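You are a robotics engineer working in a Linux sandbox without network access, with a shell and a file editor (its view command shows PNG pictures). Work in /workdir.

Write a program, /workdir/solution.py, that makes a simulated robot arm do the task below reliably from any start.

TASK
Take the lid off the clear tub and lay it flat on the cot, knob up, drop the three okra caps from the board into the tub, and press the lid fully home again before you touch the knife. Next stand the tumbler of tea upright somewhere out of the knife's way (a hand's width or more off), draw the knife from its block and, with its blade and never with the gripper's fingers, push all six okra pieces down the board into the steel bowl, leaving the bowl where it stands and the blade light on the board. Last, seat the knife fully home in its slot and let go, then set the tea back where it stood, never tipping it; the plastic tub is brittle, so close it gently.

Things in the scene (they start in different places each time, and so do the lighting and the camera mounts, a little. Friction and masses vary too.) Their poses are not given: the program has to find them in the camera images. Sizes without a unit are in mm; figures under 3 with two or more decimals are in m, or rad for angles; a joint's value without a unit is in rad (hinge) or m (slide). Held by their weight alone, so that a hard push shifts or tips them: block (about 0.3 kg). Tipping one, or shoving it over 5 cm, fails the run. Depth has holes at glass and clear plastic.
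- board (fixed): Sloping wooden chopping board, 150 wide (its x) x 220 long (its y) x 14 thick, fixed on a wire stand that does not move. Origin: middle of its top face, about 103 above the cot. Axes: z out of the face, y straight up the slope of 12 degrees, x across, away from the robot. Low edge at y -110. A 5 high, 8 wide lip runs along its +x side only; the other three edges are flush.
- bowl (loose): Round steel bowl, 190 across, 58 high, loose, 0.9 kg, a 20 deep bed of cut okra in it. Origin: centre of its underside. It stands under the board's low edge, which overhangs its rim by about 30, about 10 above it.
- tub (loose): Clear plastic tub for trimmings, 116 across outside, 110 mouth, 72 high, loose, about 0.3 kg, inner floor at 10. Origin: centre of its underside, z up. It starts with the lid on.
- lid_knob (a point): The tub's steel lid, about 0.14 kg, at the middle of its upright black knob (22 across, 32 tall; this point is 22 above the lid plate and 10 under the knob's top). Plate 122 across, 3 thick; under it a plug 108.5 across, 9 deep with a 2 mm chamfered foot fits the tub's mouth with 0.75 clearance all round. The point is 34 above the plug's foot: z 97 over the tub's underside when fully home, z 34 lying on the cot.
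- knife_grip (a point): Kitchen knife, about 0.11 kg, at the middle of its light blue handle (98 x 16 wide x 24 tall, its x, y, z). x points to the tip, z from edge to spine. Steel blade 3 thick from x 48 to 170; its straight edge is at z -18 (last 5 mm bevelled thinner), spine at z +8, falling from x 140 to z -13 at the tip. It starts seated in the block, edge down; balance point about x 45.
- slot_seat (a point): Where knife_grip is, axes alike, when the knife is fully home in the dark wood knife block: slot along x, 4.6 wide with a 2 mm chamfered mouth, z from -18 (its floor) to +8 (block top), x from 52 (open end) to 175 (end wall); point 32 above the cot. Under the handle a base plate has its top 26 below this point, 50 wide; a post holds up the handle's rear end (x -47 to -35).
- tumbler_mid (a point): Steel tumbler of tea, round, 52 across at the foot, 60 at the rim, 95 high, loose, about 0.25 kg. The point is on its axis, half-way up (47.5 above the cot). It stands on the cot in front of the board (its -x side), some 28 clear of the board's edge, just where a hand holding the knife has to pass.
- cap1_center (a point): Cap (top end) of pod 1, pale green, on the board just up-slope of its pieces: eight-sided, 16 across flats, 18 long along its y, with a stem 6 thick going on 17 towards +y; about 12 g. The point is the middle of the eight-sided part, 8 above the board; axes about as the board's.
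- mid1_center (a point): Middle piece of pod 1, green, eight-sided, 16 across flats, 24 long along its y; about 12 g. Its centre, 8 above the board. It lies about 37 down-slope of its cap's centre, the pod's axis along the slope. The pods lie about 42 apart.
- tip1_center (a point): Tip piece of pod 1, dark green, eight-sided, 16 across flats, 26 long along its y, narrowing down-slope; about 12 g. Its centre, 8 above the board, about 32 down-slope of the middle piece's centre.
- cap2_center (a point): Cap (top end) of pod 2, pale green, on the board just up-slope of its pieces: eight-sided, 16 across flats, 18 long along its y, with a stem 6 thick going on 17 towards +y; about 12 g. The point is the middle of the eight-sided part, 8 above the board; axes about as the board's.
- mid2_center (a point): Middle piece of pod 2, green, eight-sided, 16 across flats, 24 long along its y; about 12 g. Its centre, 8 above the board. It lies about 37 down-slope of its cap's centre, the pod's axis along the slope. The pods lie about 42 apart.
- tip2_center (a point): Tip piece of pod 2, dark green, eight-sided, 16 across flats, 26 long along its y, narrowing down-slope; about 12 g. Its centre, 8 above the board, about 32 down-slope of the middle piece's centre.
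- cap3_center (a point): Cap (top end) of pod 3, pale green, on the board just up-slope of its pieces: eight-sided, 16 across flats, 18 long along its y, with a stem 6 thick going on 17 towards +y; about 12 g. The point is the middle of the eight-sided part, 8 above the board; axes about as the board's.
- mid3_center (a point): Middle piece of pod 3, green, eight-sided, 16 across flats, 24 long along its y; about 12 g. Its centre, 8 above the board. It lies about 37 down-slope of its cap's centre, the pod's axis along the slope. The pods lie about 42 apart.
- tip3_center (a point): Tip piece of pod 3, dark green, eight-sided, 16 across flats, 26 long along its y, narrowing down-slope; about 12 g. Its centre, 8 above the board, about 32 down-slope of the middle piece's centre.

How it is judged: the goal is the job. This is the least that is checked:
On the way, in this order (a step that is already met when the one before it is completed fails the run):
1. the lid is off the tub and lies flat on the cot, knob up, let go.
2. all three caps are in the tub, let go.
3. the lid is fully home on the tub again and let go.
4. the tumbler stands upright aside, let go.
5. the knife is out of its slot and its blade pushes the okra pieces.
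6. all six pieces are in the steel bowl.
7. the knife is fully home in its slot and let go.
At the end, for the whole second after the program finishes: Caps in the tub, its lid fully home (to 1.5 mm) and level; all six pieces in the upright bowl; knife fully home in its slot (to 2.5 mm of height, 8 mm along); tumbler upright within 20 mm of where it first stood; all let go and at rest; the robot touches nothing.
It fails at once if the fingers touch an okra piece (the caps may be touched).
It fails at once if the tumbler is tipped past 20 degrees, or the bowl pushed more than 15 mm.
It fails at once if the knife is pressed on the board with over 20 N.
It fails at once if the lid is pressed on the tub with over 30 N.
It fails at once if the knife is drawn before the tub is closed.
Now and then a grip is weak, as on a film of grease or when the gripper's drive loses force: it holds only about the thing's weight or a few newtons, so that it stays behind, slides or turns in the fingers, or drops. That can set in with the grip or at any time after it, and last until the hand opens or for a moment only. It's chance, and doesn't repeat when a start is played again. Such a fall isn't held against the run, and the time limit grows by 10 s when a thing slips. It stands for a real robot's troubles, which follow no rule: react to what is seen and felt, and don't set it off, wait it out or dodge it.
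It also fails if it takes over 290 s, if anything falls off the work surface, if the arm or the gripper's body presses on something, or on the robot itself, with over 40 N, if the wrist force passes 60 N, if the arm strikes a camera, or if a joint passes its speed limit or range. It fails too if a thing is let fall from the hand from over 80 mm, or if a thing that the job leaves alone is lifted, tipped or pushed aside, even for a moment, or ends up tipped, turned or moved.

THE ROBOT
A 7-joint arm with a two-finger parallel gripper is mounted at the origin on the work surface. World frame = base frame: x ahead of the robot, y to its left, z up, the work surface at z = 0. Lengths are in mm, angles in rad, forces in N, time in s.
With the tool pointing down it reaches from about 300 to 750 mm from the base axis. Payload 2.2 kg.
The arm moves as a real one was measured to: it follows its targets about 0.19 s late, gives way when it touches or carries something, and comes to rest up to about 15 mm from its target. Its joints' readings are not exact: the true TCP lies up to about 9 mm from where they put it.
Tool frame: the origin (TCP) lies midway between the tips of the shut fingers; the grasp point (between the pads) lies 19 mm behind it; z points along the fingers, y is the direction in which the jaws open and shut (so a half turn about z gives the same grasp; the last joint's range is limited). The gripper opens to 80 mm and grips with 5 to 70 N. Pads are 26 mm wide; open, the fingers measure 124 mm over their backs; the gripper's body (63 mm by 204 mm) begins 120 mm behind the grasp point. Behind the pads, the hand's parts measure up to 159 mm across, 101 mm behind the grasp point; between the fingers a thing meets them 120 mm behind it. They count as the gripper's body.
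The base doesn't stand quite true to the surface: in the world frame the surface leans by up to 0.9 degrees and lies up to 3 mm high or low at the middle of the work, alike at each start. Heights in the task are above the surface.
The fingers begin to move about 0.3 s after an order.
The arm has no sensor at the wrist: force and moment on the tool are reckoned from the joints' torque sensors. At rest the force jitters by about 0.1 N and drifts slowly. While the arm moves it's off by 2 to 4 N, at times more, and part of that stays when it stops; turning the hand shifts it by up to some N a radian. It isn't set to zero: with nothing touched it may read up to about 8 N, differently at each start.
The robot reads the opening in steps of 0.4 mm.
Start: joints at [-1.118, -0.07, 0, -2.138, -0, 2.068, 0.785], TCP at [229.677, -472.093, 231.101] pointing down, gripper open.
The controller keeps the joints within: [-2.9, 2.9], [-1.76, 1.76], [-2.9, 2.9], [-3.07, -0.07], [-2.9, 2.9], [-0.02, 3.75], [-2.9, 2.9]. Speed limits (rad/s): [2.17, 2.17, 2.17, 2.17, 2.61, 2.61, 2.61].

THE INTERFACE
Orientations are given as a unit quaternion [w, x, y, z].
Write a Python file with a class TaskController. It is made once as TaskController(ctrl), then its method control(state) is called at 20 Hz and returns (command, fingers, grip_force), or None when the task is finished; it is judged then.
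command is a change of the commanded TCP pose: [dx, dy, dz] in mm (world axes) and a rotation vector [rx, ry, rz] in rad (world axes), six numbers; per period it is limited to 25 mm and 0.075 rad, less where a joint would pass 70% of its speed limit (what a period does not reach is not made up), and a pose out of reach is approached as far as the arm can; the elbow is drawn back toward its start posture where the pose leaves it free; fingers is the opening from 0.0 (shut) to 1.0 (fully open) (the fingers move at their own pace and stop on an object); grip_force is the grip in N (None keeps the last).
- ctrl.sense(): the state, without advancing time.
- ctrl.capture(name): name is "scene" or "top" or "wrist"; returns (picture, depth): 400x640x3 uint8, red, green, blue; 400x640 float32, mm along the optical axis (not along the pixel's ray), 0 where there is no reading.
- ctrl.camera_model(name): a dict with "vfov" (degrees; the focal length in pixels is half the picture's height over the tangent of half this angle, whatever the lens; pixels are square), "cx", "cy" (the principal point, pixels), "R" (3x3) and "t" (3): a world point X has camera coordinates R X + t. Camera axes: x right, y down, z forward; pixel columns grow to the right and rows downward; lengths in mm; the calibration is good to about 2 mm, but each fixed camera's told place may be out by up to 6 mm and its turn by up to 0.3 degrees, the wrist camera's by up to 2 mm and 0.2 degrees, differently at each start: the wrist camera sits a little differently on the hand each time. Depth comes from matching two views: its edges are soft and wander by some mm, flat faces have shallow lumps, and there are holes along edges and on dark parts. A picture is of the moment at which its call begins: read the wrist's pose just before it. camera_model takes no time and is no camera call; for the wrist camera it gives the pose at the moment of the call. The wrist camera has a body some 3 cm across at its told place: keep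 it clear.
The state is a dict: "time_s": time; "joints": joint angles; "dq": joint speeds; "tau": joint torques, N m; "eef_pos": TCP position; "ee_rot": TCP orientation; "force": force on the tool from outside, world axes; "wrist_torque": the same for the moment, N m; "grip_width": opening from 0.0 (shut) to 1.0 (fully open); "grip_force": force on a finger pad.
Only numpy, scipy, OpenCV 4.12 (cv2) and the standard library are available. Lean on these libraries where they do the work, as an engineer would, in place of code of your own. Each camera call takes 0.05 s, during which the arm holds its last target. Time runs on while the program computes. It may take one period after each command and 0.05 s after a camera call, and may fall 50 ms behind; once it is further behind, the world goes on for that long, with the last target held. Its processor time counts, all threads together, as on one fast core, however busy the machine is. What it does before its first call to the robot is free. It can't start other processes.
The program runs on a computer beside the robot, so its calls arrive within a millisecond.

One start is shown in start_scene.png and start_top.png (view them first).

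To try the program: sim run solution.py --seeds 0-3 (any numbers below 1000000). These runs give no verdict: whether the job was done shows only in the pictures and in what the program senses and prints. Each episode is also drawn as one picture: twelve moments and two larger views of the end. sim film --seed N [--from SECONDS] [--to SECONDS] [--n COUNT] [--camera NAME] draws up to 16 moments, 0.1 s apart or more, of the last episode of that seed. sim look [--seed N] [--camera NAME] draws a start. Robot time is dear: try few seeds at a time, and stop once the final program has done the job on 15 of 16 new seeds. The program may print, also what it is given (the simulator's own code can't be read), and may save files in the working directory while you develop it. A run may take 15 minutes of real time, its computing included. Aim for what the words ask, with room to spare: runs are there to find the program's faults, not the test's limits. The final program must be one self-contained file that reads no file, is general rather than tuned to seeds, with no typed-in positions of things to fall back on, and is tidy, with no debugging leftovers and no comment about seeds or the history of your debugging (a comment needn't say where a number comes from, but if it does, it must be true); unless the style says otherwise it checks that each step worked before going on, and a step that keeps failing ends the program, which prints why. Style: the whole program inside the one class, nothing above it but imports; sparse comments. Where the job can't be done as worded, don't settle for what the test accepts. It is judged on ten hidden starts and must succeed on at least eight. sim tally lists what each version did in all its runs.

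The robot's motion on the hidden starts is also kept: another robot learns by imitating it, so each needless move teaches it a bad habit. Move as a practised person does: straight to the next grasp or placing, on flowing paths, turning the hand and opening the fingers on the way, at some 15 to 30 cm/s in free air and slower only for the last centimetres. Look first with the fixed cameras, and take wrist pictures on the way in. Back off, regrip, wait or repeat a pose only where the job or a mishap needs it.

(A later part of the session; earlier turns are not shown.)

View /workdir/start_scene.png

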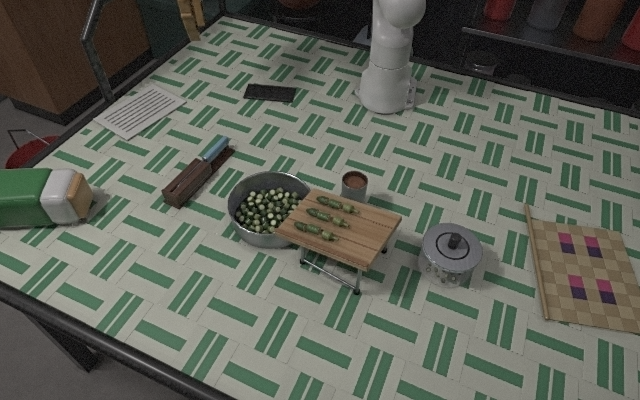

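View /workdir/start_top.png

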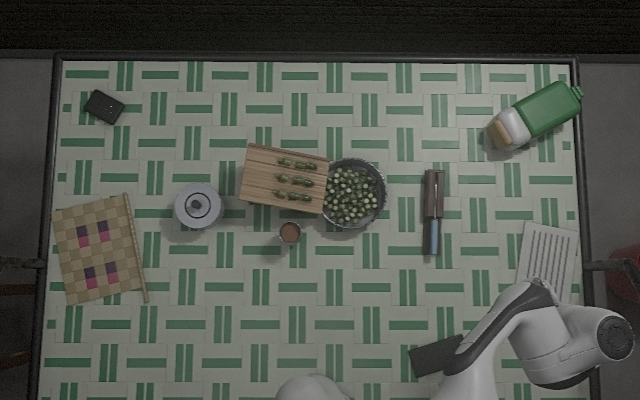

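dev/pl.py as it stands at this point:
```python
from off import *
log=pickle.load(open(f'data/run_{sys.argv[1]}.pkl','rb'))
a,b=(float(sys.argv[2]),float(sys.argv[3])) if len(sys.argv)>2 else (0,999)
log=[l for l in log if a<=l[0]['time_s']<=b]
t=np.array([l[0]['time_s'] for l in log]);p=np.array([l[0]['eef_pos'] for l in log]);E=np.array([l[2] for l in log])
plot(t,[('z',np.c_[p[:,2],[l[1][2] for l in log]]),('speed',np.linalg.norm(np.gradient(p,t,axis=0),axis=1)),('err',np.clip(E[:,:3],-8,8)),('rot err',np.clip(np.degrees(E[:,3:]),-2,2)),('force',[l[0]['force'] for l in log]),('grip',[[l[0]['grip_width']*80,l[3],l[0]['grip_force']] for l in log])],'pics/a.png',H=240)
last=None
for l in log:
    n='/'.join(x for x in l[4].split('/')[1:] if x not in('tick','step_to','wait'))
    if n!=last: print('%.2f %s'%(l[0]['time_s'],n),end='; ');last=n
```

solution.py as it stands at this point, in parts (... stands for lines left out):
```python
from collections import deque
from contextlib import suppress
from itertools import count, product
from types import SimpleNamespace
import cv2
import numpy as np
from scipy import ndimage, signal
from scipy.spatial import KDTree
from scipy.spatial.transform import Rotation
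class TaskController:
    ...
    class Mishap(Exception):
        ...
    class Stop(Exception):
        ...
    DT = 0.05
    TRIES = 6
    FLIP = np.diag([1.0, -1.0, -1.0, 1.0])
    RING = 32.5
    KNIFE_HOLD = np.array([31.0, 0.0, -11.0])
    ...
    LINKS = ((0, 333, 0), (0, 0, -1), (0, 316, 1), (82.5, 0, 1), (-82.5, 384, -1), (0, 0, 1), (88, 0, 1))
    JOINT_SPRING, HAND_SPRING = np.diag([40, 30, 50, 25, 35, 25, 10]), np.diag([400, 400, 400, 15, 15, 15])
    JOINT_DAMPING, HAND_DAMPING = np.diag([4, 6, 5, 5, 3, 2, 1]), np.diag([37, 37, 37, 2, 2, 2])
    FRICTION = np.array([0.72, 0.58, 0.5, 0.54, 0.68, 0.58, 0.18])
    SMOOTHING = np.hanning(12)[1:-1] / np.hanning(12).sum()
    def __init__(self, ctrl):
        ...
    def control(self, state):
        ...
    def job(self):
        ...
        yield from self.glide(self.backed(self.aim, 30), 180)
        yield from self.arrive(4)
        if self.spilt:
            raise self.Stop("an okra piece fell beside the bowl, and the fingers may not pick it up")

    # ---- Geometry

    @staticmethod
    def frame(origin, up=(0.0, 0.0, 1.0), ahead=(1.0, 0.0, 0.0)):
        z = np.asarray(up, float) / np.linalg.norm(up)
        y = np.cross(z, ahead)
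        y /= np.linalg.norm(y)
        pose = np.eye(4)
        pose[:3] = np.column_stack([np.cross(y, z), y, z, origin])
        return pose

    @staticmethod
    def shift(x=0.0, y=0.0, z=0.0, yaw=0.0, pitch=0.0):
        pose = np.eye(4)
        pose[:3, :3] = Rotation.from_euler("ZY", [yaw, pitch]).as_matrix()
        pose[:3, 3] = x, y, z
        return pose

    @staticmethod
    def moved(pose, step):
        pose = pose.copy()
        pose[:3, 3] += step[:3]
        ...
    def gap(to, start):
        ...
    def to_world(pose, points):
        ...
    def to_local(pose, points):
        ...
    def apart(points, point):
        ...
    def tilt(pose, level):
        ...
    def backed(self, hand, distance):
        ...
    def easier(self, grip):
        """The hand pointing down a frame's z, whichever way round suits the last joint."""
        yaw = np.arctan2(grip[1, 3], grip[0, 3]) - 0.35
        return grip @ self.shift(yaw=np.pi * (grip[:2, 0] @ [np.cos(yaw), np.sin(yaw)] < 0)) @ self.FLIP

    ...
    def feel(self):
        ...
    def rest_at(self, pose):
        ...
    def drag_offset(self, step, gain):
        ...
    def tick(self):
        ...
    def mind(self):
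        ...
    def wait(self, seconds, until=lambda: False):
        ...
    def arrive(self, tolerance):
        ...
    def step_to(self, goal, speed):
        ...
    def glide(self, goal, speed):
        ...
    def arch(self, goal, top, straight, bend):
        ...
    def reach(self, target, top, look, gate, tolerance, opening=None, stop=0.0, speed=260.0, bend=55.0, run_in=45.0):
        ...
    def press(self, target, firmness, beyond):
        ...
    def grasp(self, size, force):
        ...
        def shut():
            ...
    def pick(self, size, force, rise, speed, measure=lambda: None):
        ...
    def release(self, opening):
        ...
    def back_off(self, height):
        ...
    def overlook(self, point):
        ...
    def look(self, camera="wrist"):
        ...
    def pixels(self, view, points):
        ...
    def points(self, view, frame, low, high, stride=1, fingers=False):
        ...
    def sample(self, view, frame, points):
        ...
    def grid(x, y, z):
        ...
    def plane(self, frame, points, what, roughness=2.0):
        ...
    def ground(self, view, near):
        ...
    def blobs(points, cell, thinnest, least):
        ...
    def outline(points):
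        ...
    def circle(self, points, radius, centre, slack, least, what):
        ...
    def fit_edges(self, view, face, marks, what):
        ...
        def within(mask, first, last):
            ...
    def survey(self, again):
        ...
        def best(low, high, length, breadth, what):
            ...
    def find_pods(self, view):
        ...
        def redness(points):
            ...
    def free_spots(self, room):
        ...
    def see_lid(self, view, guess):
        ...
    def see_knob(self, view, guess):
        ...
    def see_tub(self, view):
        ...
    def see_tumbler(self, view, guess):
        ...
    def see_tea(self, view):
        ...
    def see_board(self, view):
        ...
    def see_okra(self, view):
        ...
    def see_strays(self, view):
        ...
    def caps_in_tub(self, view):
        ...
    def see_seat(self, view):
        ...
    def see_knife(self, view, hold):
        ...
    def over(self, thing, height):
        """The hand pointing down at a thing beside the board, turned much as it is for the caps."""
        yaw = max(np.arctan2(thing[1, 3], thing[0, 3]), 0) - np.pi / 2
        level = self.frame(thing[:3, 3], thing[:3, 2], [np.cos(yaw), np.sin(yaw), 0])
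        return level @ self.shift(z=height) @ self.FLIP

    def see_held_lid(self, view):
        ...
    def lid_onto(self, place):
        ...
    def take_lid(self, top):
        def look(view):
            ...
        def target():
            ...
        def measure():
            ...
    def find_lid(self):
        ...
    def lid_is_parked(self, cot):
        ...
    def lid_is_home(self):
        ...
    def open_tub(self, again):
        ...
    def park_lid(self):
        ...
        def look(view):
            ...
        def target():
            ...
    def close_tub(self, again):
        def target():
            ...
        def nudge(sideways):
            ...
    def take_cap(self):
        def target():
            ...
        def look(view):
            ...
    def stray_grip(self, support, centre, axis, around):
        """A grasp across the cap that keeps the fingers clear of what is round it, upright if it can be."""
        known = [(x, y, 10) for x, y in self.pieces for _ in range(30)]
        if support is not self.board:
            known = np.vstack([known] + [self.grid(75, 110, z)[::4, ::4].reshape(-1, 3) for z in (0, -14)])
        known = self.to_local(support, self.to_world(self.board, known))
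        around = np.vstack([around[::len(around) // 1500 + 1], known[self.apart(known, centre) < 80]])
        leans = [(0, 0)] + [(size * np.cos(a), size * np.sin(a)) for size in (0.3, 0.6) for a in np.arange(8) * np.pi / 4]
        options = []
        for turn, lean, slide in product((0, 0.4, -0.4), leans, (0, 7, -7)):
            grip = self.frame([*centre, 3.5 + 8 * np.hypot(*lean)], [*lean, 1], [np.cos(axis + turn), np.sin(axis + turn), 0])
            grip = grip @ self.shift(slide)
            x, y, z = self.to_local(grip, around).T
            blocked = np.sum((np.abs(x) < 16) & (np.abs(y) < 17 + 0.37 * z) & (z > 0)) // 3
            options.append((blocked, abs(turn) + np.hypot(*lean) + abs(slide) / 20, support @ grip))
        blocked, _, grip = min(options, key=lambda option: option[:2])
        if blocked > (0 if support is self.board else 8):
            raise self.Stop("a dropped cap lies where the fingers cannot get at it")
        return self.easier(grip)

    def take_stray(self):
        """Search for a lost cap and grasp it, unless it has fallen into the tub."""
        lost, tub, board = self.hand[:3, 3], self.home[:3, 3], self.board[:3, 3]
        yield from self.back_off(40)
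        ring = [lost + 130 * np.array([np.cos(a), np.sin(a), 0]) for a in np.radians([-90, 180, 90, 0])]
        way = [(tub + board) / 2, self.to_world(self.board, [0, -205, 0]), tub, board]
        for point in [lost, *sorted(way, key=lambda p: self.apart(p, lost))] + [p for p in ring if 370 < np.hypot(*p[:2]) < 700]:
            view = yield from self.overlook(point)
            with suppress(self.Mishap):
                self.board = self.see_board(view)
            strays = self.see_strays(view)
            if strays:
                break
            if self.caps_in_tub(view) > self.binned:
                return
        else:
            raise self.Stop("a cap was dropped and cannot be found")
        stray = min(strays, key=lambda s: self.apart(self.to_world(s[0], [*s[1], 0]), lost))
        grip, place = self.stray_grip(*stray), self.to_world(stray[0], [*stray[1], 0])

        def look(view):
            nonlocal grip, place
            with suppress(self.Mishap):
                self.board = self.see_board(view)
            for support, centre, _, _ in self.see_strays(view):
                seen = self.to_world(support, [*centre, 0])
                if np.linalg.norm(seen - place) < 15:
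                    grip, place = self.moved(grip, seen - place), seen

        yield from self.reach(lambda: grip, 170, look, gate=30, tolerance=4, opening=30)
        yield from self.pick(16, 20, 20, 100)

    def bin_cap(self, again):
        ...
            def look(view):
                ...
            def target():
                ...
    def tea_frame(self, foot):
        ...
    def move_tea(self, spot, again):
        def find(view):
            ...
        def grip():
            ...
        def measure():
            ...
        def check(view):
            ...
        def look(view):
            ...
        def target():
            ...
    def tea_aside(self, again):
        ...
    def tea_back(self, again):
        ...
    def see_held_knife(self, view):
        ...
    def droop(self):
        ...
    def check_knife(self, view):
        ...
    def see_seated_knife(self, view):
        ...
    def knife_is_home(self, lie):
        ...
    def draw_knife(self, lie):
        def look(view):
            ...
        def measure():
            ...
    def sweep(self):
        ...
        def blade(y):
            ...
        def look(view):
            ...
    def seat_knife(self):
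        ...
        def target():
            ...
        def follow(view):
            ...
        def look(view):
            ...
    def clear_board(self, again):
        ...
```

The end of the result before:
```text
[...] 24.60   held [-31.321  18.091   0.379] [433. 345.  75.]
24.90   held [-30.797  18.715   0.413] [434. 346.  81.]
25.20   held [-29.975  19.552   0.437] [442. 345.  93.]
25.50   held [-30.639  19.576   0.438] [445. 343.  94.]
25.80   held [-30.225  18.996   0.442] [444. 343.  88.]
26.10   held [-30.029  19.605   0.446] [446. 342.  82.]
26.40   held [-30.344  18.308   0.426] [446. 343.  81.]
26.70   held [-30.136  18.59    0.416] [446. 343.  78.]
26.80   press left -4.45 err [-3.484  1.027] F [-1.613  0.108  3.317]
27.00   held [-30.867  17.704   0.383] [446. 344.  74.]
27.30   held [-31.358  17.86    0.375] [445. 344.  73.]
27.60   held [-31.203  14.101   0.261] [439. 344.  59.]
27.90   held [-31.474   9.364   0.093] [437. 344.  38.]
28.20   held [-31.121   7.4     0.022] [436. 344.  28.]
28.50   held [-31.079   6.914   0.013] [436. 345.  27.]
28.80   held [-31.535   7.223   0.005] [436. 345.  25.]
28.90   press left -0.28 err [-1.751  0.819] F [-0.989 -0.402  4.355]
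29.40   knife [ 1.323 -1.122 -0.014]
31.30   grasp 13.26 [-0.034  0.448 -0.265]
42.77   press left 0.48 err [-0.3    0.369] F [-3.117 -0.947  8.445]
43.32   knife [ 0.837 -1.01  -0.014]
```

```bash
cd /workdir && python3 dev/mont.py 11 | sed -n 20,75p; cat dev/mont.py; python3 dev/pl.py 11 24 33 >/dev/null
```

View /workdir/pics/a.png

```text
19 17.00 job/bin_cap/take_cap/reach/look [583.  44. 156.] 33.8
20 20.35 job/bin_cap/reach/look [ 561. -227.  165.] 11.9
21 20.75 job/bin_cap/reach/look [ 550. -316.  145.] 11.9
22 20.95 job/bin_cap/reach/look [ 546. -335.  111.] 11.9
23 22.20 job/bin_cap/look [ 550. -338.   52.] 33.8
24 23.85 job/bin_cap/take_cap/reach/look [604. -68. 176.] 33.8
25 24.15 job/bin_cap/take_cap/reach/look [616.   1. 176.] 33.8
26 24.40 job/bin_cap/take_cap/reach/look [623.  38. 156.] 33.8
27 27.80 job/bin_cap/reach/look [ 557. -223.  166.] 15.3
28 28.20 job/bin_cap/reach/look [ 536. -313.  148.] 11.9
29 28.40 job/bin_cap/reach/look [ 529. -335.  115.] 11.9
30 29.65 job/bin_cap/look [ 532. -338.   52.] 33.8
31 30.00 job/close_tub/take_lid/reach/look [ 530. -335.   88.] 33.8
32 30.55 job/close_tub/take_lid/reach/look [ 438. -279.  116.] 33.8
33 30.85 job/close_tub/take_lid/reach/look [ 411. -262.   80.] 46.0
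34 32.50 job/close_tub/take_lid/pick/measure/look [ 410. -261.   24.] 17.1
35 33.70 job/close_tub/reach/look [ 433. -273.  131.] 17.4
36 34.10 job/close_tub/reach/look [ 497. -308.  142.] 17.4
37 34.50 job/close_tub/reach/look [ 545. -335.  129.] 17.4
38 36.10 job/close_tub/look [ 550. -339.   90.] 17.4
39 36.55 job/close_tub/look [ 550. -339.   90.] 23.7
40 38.25 job/tea_aside/move_tea/reach/look [480. -60. 152.] 79.9
41 38.55 job/tea_aside/move_tea/reach/look [461.  10. 150.] 79.9
42 38.85 job/tea_aside/move_tea/reach/look [446.  65. 125.] 79.9
43 40.90 job/tea_aside/move_tea/pick/measure/look [453.  66.  52.] 55.1
44 41.25 job/tea_aside/move_tea/wait/tick/mind/look [453.  66.  52.] 55.1
45 41.50 job/tea_aside/move_tea/look [451.  65.  59.] 55.1
46 41.80 job/tea_aside/move_tea/reach/tick/mind/look [451.  64.  69.] 55.1
47 42.10 job/tea_aside/move_tea/reach/tick/mind/look [434.  37.  68.] 55.1
48 42.30 job/tea_aside/move_tea/reach/look [417.  12.  69.] 55.1
49 42.60 job/tea_aside/move_tea/reach/tick/mind/look [391. -28.  70.] 55.1
50 42.75 job/tea_aside/move_tea/reach/look [379. -47.  70.] 55.1
51 43.00 job/tea_aside/move_tea/reach/look [363. -73.  70.] 55.1
52 43.30 job/tea_aside/move_tea/reach/tick/mind/look [353. -91.  68.] 55.1
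53 43.60 job/tea_aside/move_tea/reach/tick/mind/look [350. -95.  66.] 55.1
54 45.00 job/tea_aside/move_tea/look [ 350. -100.   52.] 70.8
55 47.15 job/clear_board/draw_knife/reach/look [416. 245. 142.] 40.1
56 47.55 job/clear_board/draw_knife/reach/look [433. 318. 107.] 40.1
57 47.75 job/clear_board/draw_knife/reach/look [437. 323.  71.] 40.1
58 49.55 job/clear_board/draw_knife/pick/measure/look [442. 323.  22.] 13.3
59 49.95 job/clear_board/draw_knife/glide/step_to/tick/mind/look [442. 324.  22.] 13.3
60 50.25 job/clear_board/sweep/reach/tick/mind/look [442. 324.  36.] 13.3
61 50.55 job/clear_board/sweep/reach/tick/mind/look [441. 323.  70.] 13.3
62 50.85 job/clear_board/sweep/reach/tick/mind/look [444. 317. 131.] 13.3
63 51.15 job/clear_board/sweep/reach/tick/mind/look [456. 275. 171.] 13.3
64 51.45 job/clear_board/sweep/reach/tick/mind/look [471. 209. 172.] 13.3
65 51.60 job/clear_board/sweep/reach/look [479. 177. 173.] 13.3
66 51.90 job/clear_board/sweep/reach/tick/mind/look [495. 116. 175.] 13.3
67 52.05 job/clear_board/sweep/reach/look [502.  83. 175.] 13.3
68 52.30 job/clear_board/sweep/reach/look [508.  59. 160.] 13.3
69 52.60 job/clear_board/sweep/reach/tick/mind/look [511.  55. 135.] 13.3
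70 52.90 job/clear_board/sweep/glide/step_to/tick/mind/look [511.  59. 124.] 13.3
71 53.20 job/clear_board/sweep/glide/step_to/tick/mind/look [511.  58. 116.] 13.3
72 53.50 job/clear_board/sweep/glide/step_to/tick/mind/look [509.  41. 112.] 13.3
73 53.80 job/clear_board/sweep/glide/step_to/tick/mind/look [506.  22. 108.] 13.3
74 54.10 job/clear_board/sweep/glide/step_to/tick/mind/look [503.   2. 105.] 13.3
from off import *
c,F,log,pics=load(sys.argv[1])
if len(sys.argv)==2:
    for i,p in enumerate(pics): print(i,'%.2f'%p[4]['time_s'],p[0],p[4]['eef_pos'].round(),round(p[4]['grip_width']*80,1))
else:
    ims=[]
    for a in sys.argv[2:]:
        p=pics[int(a.rstrip('d'))]
        im=zc(cloud(p[2],p[3]),p[2],-10,200) if a[-1]=='d' else p[1][...,::-1].copy()
        cv2.putText(im,'%s %.2f'%(a,p[4]['time_s']),(5,15),0,.5,(0,255,255));ims.append(im)
    ims+=[ims[0]*0]*(-len(ims)%3)
    cv2.imwrite('pics/b.png',np.vstack([np.hstack(ims[i:i+3]) for i in range(0,len(ims),3)]))
```

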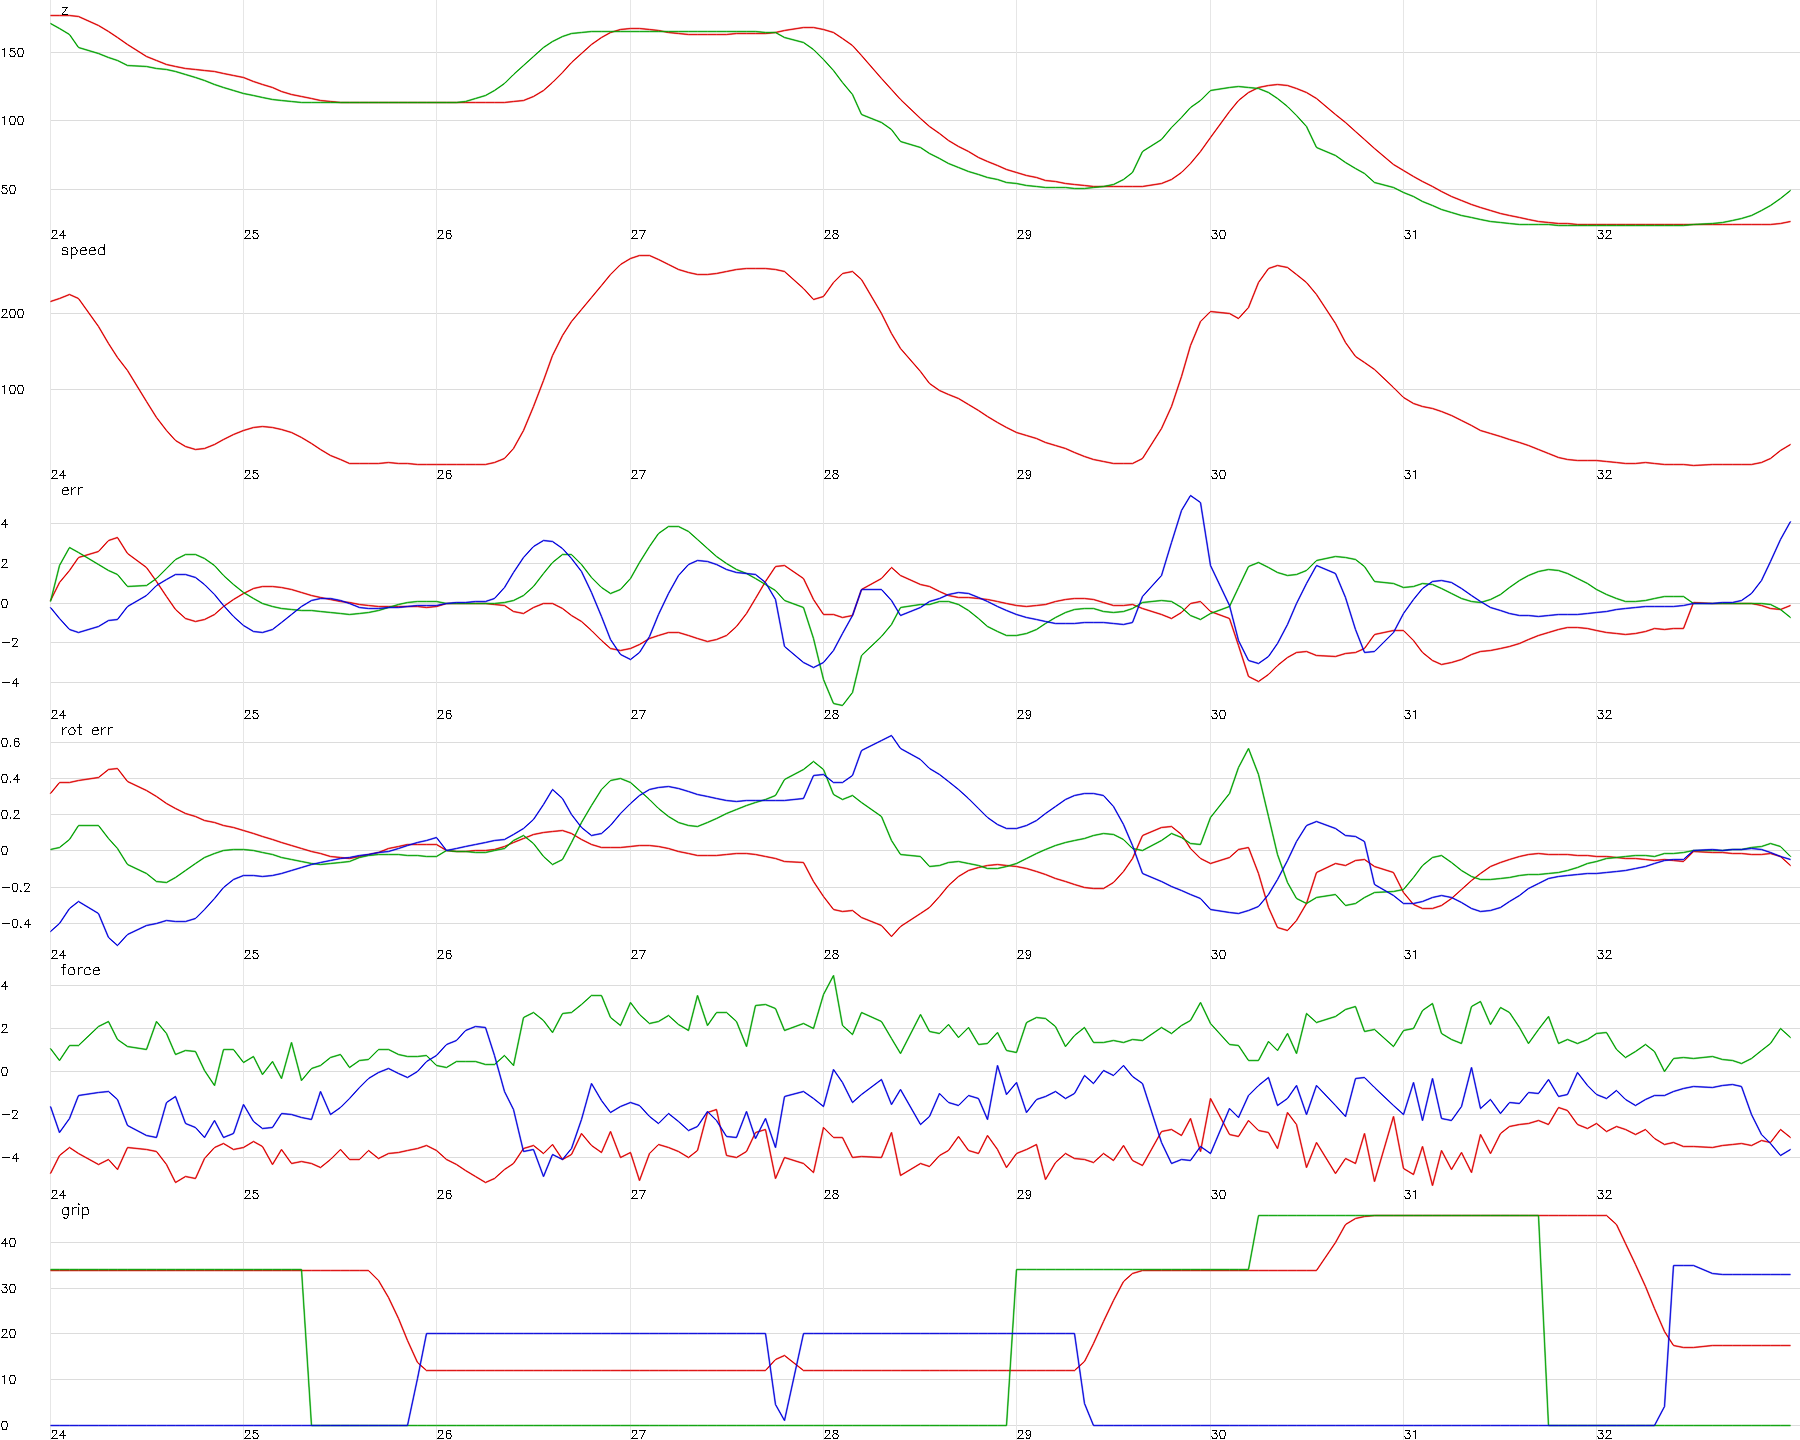

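```bash
cd /workdir && python3 dev/mont.py 11 29 30 31 36 54 -3 -2 -1 39
```

View /workdir/pics/b.png

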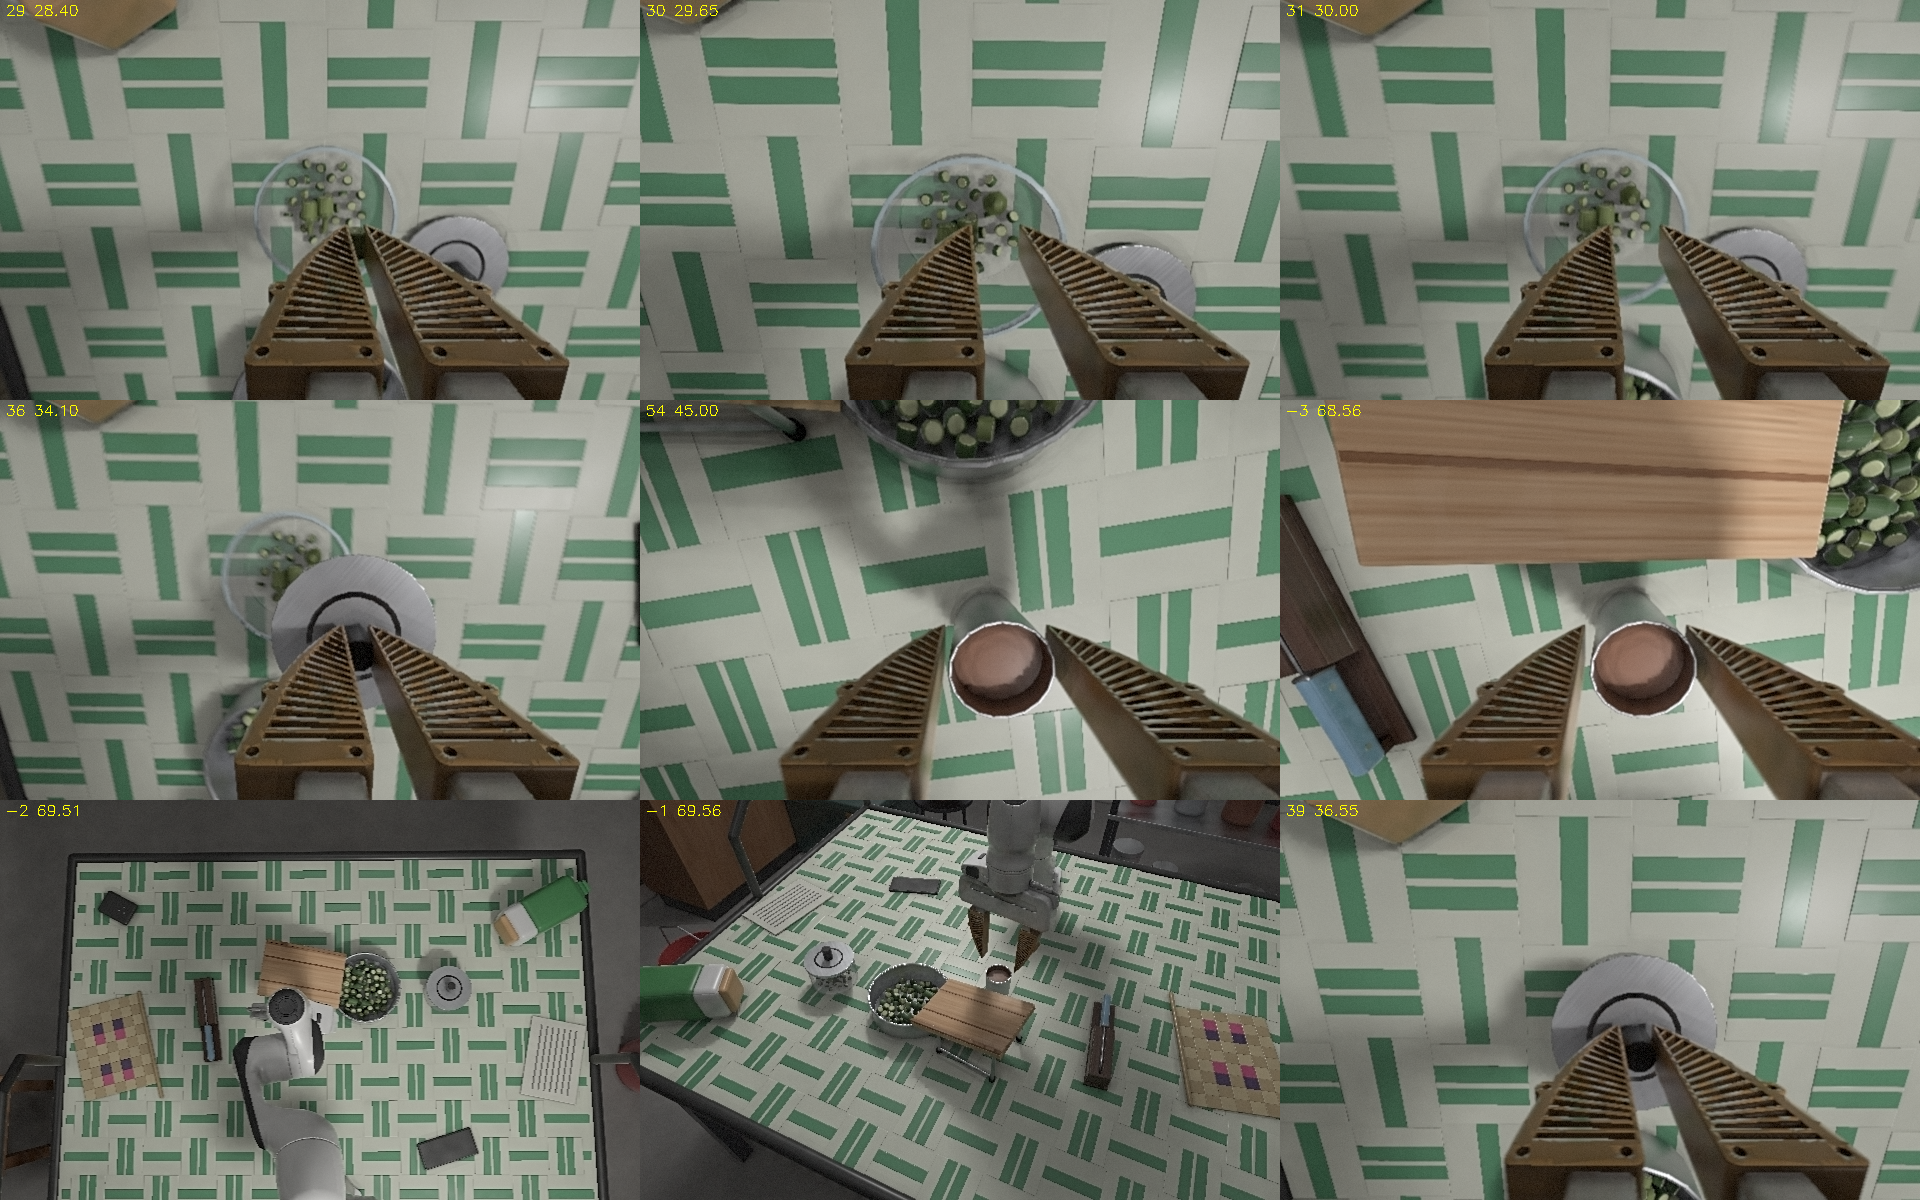

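```bash
cd /workdir && cat dev/off.py; awk 'length>120{print FILENAME":"NR": "length}' solution.py; python3 -m pyflakes solution.py 2>&1 | head; grep -n "#" solution.py
```

```text
from u import *
import sys,time; sys.path.insert(0,'/workdir')
from solution import TaskController as TC
np.set_printoptions(precision=3, suppress=True, linewidth=160)
class Fake:
    def set(s,im,dp,m,st): s.im,s.dp,s.m,s.st=im,dp,m,st
    def sense(s): return s.st
    def camera_model(s,n): return s.m
    def capture(s,n): return s.im,s.dp
def boot(top,wrist):
    F=Fake(); F.set(*top); c=TC(F); lk=c.look
    def look(n='wrist'):
        F.set(*(top if n=='top' else wrist)); return lk(n)
    c.look=look; list(c.survey(False)); del c.look; return c,F
def start(k):
    d=pickle.load(open(f'data/start{k}.pkl','rb')); return boot(d['top'],d['wrist'])
def load(k):
    import glob; log=pickle.load(open(f'data/run_{k}.pkl','rb')); pics=sum((pickle.load(open(f,'rb')) for f in sorted(glob.glob(f'data/run_{k}.p[0-9]*'))),[])
    c,F=boot(pics[0][1:5],pics[1][1:5]); return c,F,log,pics
solution.py:883: 122
solution.py:886: 126
solution.py:902: 129
28:    # The arm's links (a, d, twist) and a rough model of its springs, damping and dry friction.
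77:    # ---- Geometry
132:    # ---- Motion
175:        if self.owed:  # a picture has used this period up
364:    # ---- Vision
524:        # The wrist camera's sideways error shows on the inner face of the far finger.
703:    # ---- The lid
853:    # ---- The caps
954:    # ---- The tea
1033:    # ---- The knife
```

```bash
cd /workdir && cat > dev/margin.py <<'E'
from off import *
for k in sys.argv[1:]:
    c,F,log,pics=load(k); out=[]
    for p in pics:
        if 'sweep' in p[0] or 'take_cap' in p[0]:
            F.set(*p[1:5]); c.mount=p[5]; v=c.look()
            if 'take_cap' in p[0] or p[0].endswith('reach/look'):
                try: c.board=c.see_board(v)
                except c.Mishap: pass
                continue
            hb=c.to_local(c.board,v.hand[:3,3])
            if hb[2]>25: continue
            pts,col=c.points(v,c.board,(-90,-112,6),(75,112,21),fingers=True)
            g=pts[(col[:,1]>col[:,0]*1.05)&(col[:,1]>1.2*col[:,2])]
            if len(g)>30: out.append((round(hb[1]),round(hb[2],1),round(np.percentile(g[:,0],.5)-hb[0]-13,1)))
    print(k,'(y, fingertip height, gap to okra)',out)
    f=np.array([l[0]['force'] for l in log if 'sweep/glide' in l[4] ]); print('   Fz in stroke',np.percentile(f[:,2]-np.median(f[:8,2]),[0,50,100]))
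    def bowl(p):
        F.set(*p[1:5]); v=c.look('top'); b=c.to_world(c.board,[0,-175,0]); fr=c.frame(np.r_[b[:2],0])
        q=c.points(v,fr,(-115,-115,46),(115,40,66))[0]
        return c.circle(q,93,np.zeros(2),3,.1,'b')
    try: print('   bowl shift',bowl(pics[-2])-bowl(pics[0]))
    except Exception as e: print('   bowl',e)
E
python3 dev/margin.py 123 11 12 13
```

```text
123 (y, fingertip height, gap to okra) [(-6, np.float64(20.3), np.float64(13.2)), (-6, np.float64(11.8), np.float64(13.9)), (-20, np.float64(11.9), np.float64(13.2)), (-40, np.float64(11.7), np.float64(13.3)), (-62, np.float64(11.4), np.float64(13.2)), (-82, np.float64(11.0), np.float64(13.6))]
   Fz in stroke [-2.836 -0.38   1.053]
   bowl shift [ 1.356 -0.391]
11 (y, fingertip height, gap to okra) [(-5, np.float64(19.0), np.float64(12.5)), (-7, np.float64(11.3), np.float64(12.6)), (-24, np.float64(11.1), np.float64(12.6)), (-44, np.float64(11.0), np.float64(12.5)), (-64, np.float64(11.6), np.float64(12.3)), (-85, np.float64(12.1), np.float64(12.4))]
   Fz in stroke [-1.697 -0.183  1.349]
   bowl shift [1.293 2.955]
12 (y, fingertip height, gap to okra) [(-4, np.float64(23.5), np.float64(12.3)), (-4, np.float64(12.3), np.float64(12.9)), (-13, np.float64(10.3), np.float64(12.0)), (-32, np.float64(10.0), np.float64(11.4)), (-52, np.float64(9.9), np.float64(11.4)), (-74, np.float64(10.9), np.float64(11.1)), (-94, np.float64(12.3), np.float64(12.7))]
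   Fz in stroke [-1.546 -0.337  1.146]
   bowl cannot see b
13 (y, fingertip height, gap to okra) [(-3, np.float64(16.7), np.float64(15.9)), (-9, np.float64(11.6), np.float64(14.5)), (-26, np.float64(12.4), np.float64(13.4)), (-47, np.float64(12.4), np.float64(13.4)), (-67, np.float64(13.4), np.float64(13.2)), (-88, np.float64(12.3), np.float64(13.2))]
   Fz in stroke [-1.069 -0.101  1.361]
   bowl shift [ 2.157 -3.411]
```

```bash
cd /workdir && python3 - <<'E'
s=open('solution.py').read()
def rep(a,b):
    global s
    assert s.count(a)==1,a
    s=s.replace(a,b)
rep("""        leans = [(0, 0)] + [(size * np.cos(a), size * np.sin(a)) for size in (0.3, 0.6) for a in np.arange(8) * np.pi / 4]
""","""        leans = [(0, 0)] + [size * self.heading(k * np.pi / 4)[:2] for size in (0.3, 0.6) for k in range(8)]
""")
rep("""            grip = self.frame([*centre, 3.5 + 8 * np.hypot(*lean)], [*lean, 1], [np.cos(axis + turn), np.sin(axis + turn), 0])
""","""            grip = self.frame([*centre, 3.5 + 8 * np.hypot(*lean)], [*lean, 1], self.heading(axis + turn))
""")
rep("""        ring = [lost + 130 * np.array([np.cos(a), np.sin(a), 0]) for a in np.radians([-90, 180, 90, 0])]
        way = [(tub + board) / 2, self.to_world(self.board, [0, -205, 0]), tub, board]
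        for point in [lost, *sorted(way, key=lambda p: self.apart(p, lost))] + [p for p in ring if 370 < np.hypot(*p[:2]) < 700]:
""","""        ring = [lost + 130 * self.heading(angle) for angle in np.radians([-90, 180, 90, 0])]
        way = [(tub + board) / 2, self.to_world(self.board, [0, -205, 0]), tub, board]
        way.sort(key=lambda p: self.apart(p, lost))
        for point in [lost, *way, *(p for p in ring if 370 < np.hypot(*p[:2]) < 700)]:
""")
rep("""    @staticmethod
    def tilt(pose, level):""","""    @staticmethod
    def heading(angle):
        return np.array([np.cos(angle), np.sin(angle), 0.0])

    @staticmethod
    def tilt(pose, level):""")
rep("(grip[:2, 0] @ [np.cos(yaw), np.sin(yaw)] < 0)","(grip[:3, 0] @ self.heading(yaw) < 0)")
rep("thing[:3, 2], [np.cos(yaw), np.sin(yaw), 0])","thing[:3, 2], self.heading(yaw))")
open('solution.py','w').write(s)
E
awk 'length>120{print FILENAME":"NR": "length}' solution.py; cat dev/iA.py dev/iB.py dev/iC.py | grep -v "^ \|^def" | head -30
```

```text
PLAN=[('bin_cap',lambda s,p,d,h:d>75,18,.2),('tea_aside',lambda s,p,d,h:d>25,61,.15),('clear_board',lambda s,p,d,h:h>2,16.3,.15)]
for _n in ('open_tub','bin_cap','close_tub','tea_back'): setattr(TaskController,_n,_skip)
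TaskController.see_held_knife=_w(_Base.see_held_knife)
PLAN=[('sweep',lambda s,p,d,h:h>70,15.85,.25),('seat_knife',lambda s,p,d,h:s.swept and d<250,15.9,.35)]
for _n in ('open_tub','bin_cap','close_tub','tea_back'): setattr(TaskController,_n,_skip)
TaskController.see_held_knife=_w(_Base.see_held_knife)
PLAN=[('clear_board',lambda s,p,d,h:h>2,15.95,.35),('sweep',lambda s,p,d,h:d>200,15.92,.15)]
```

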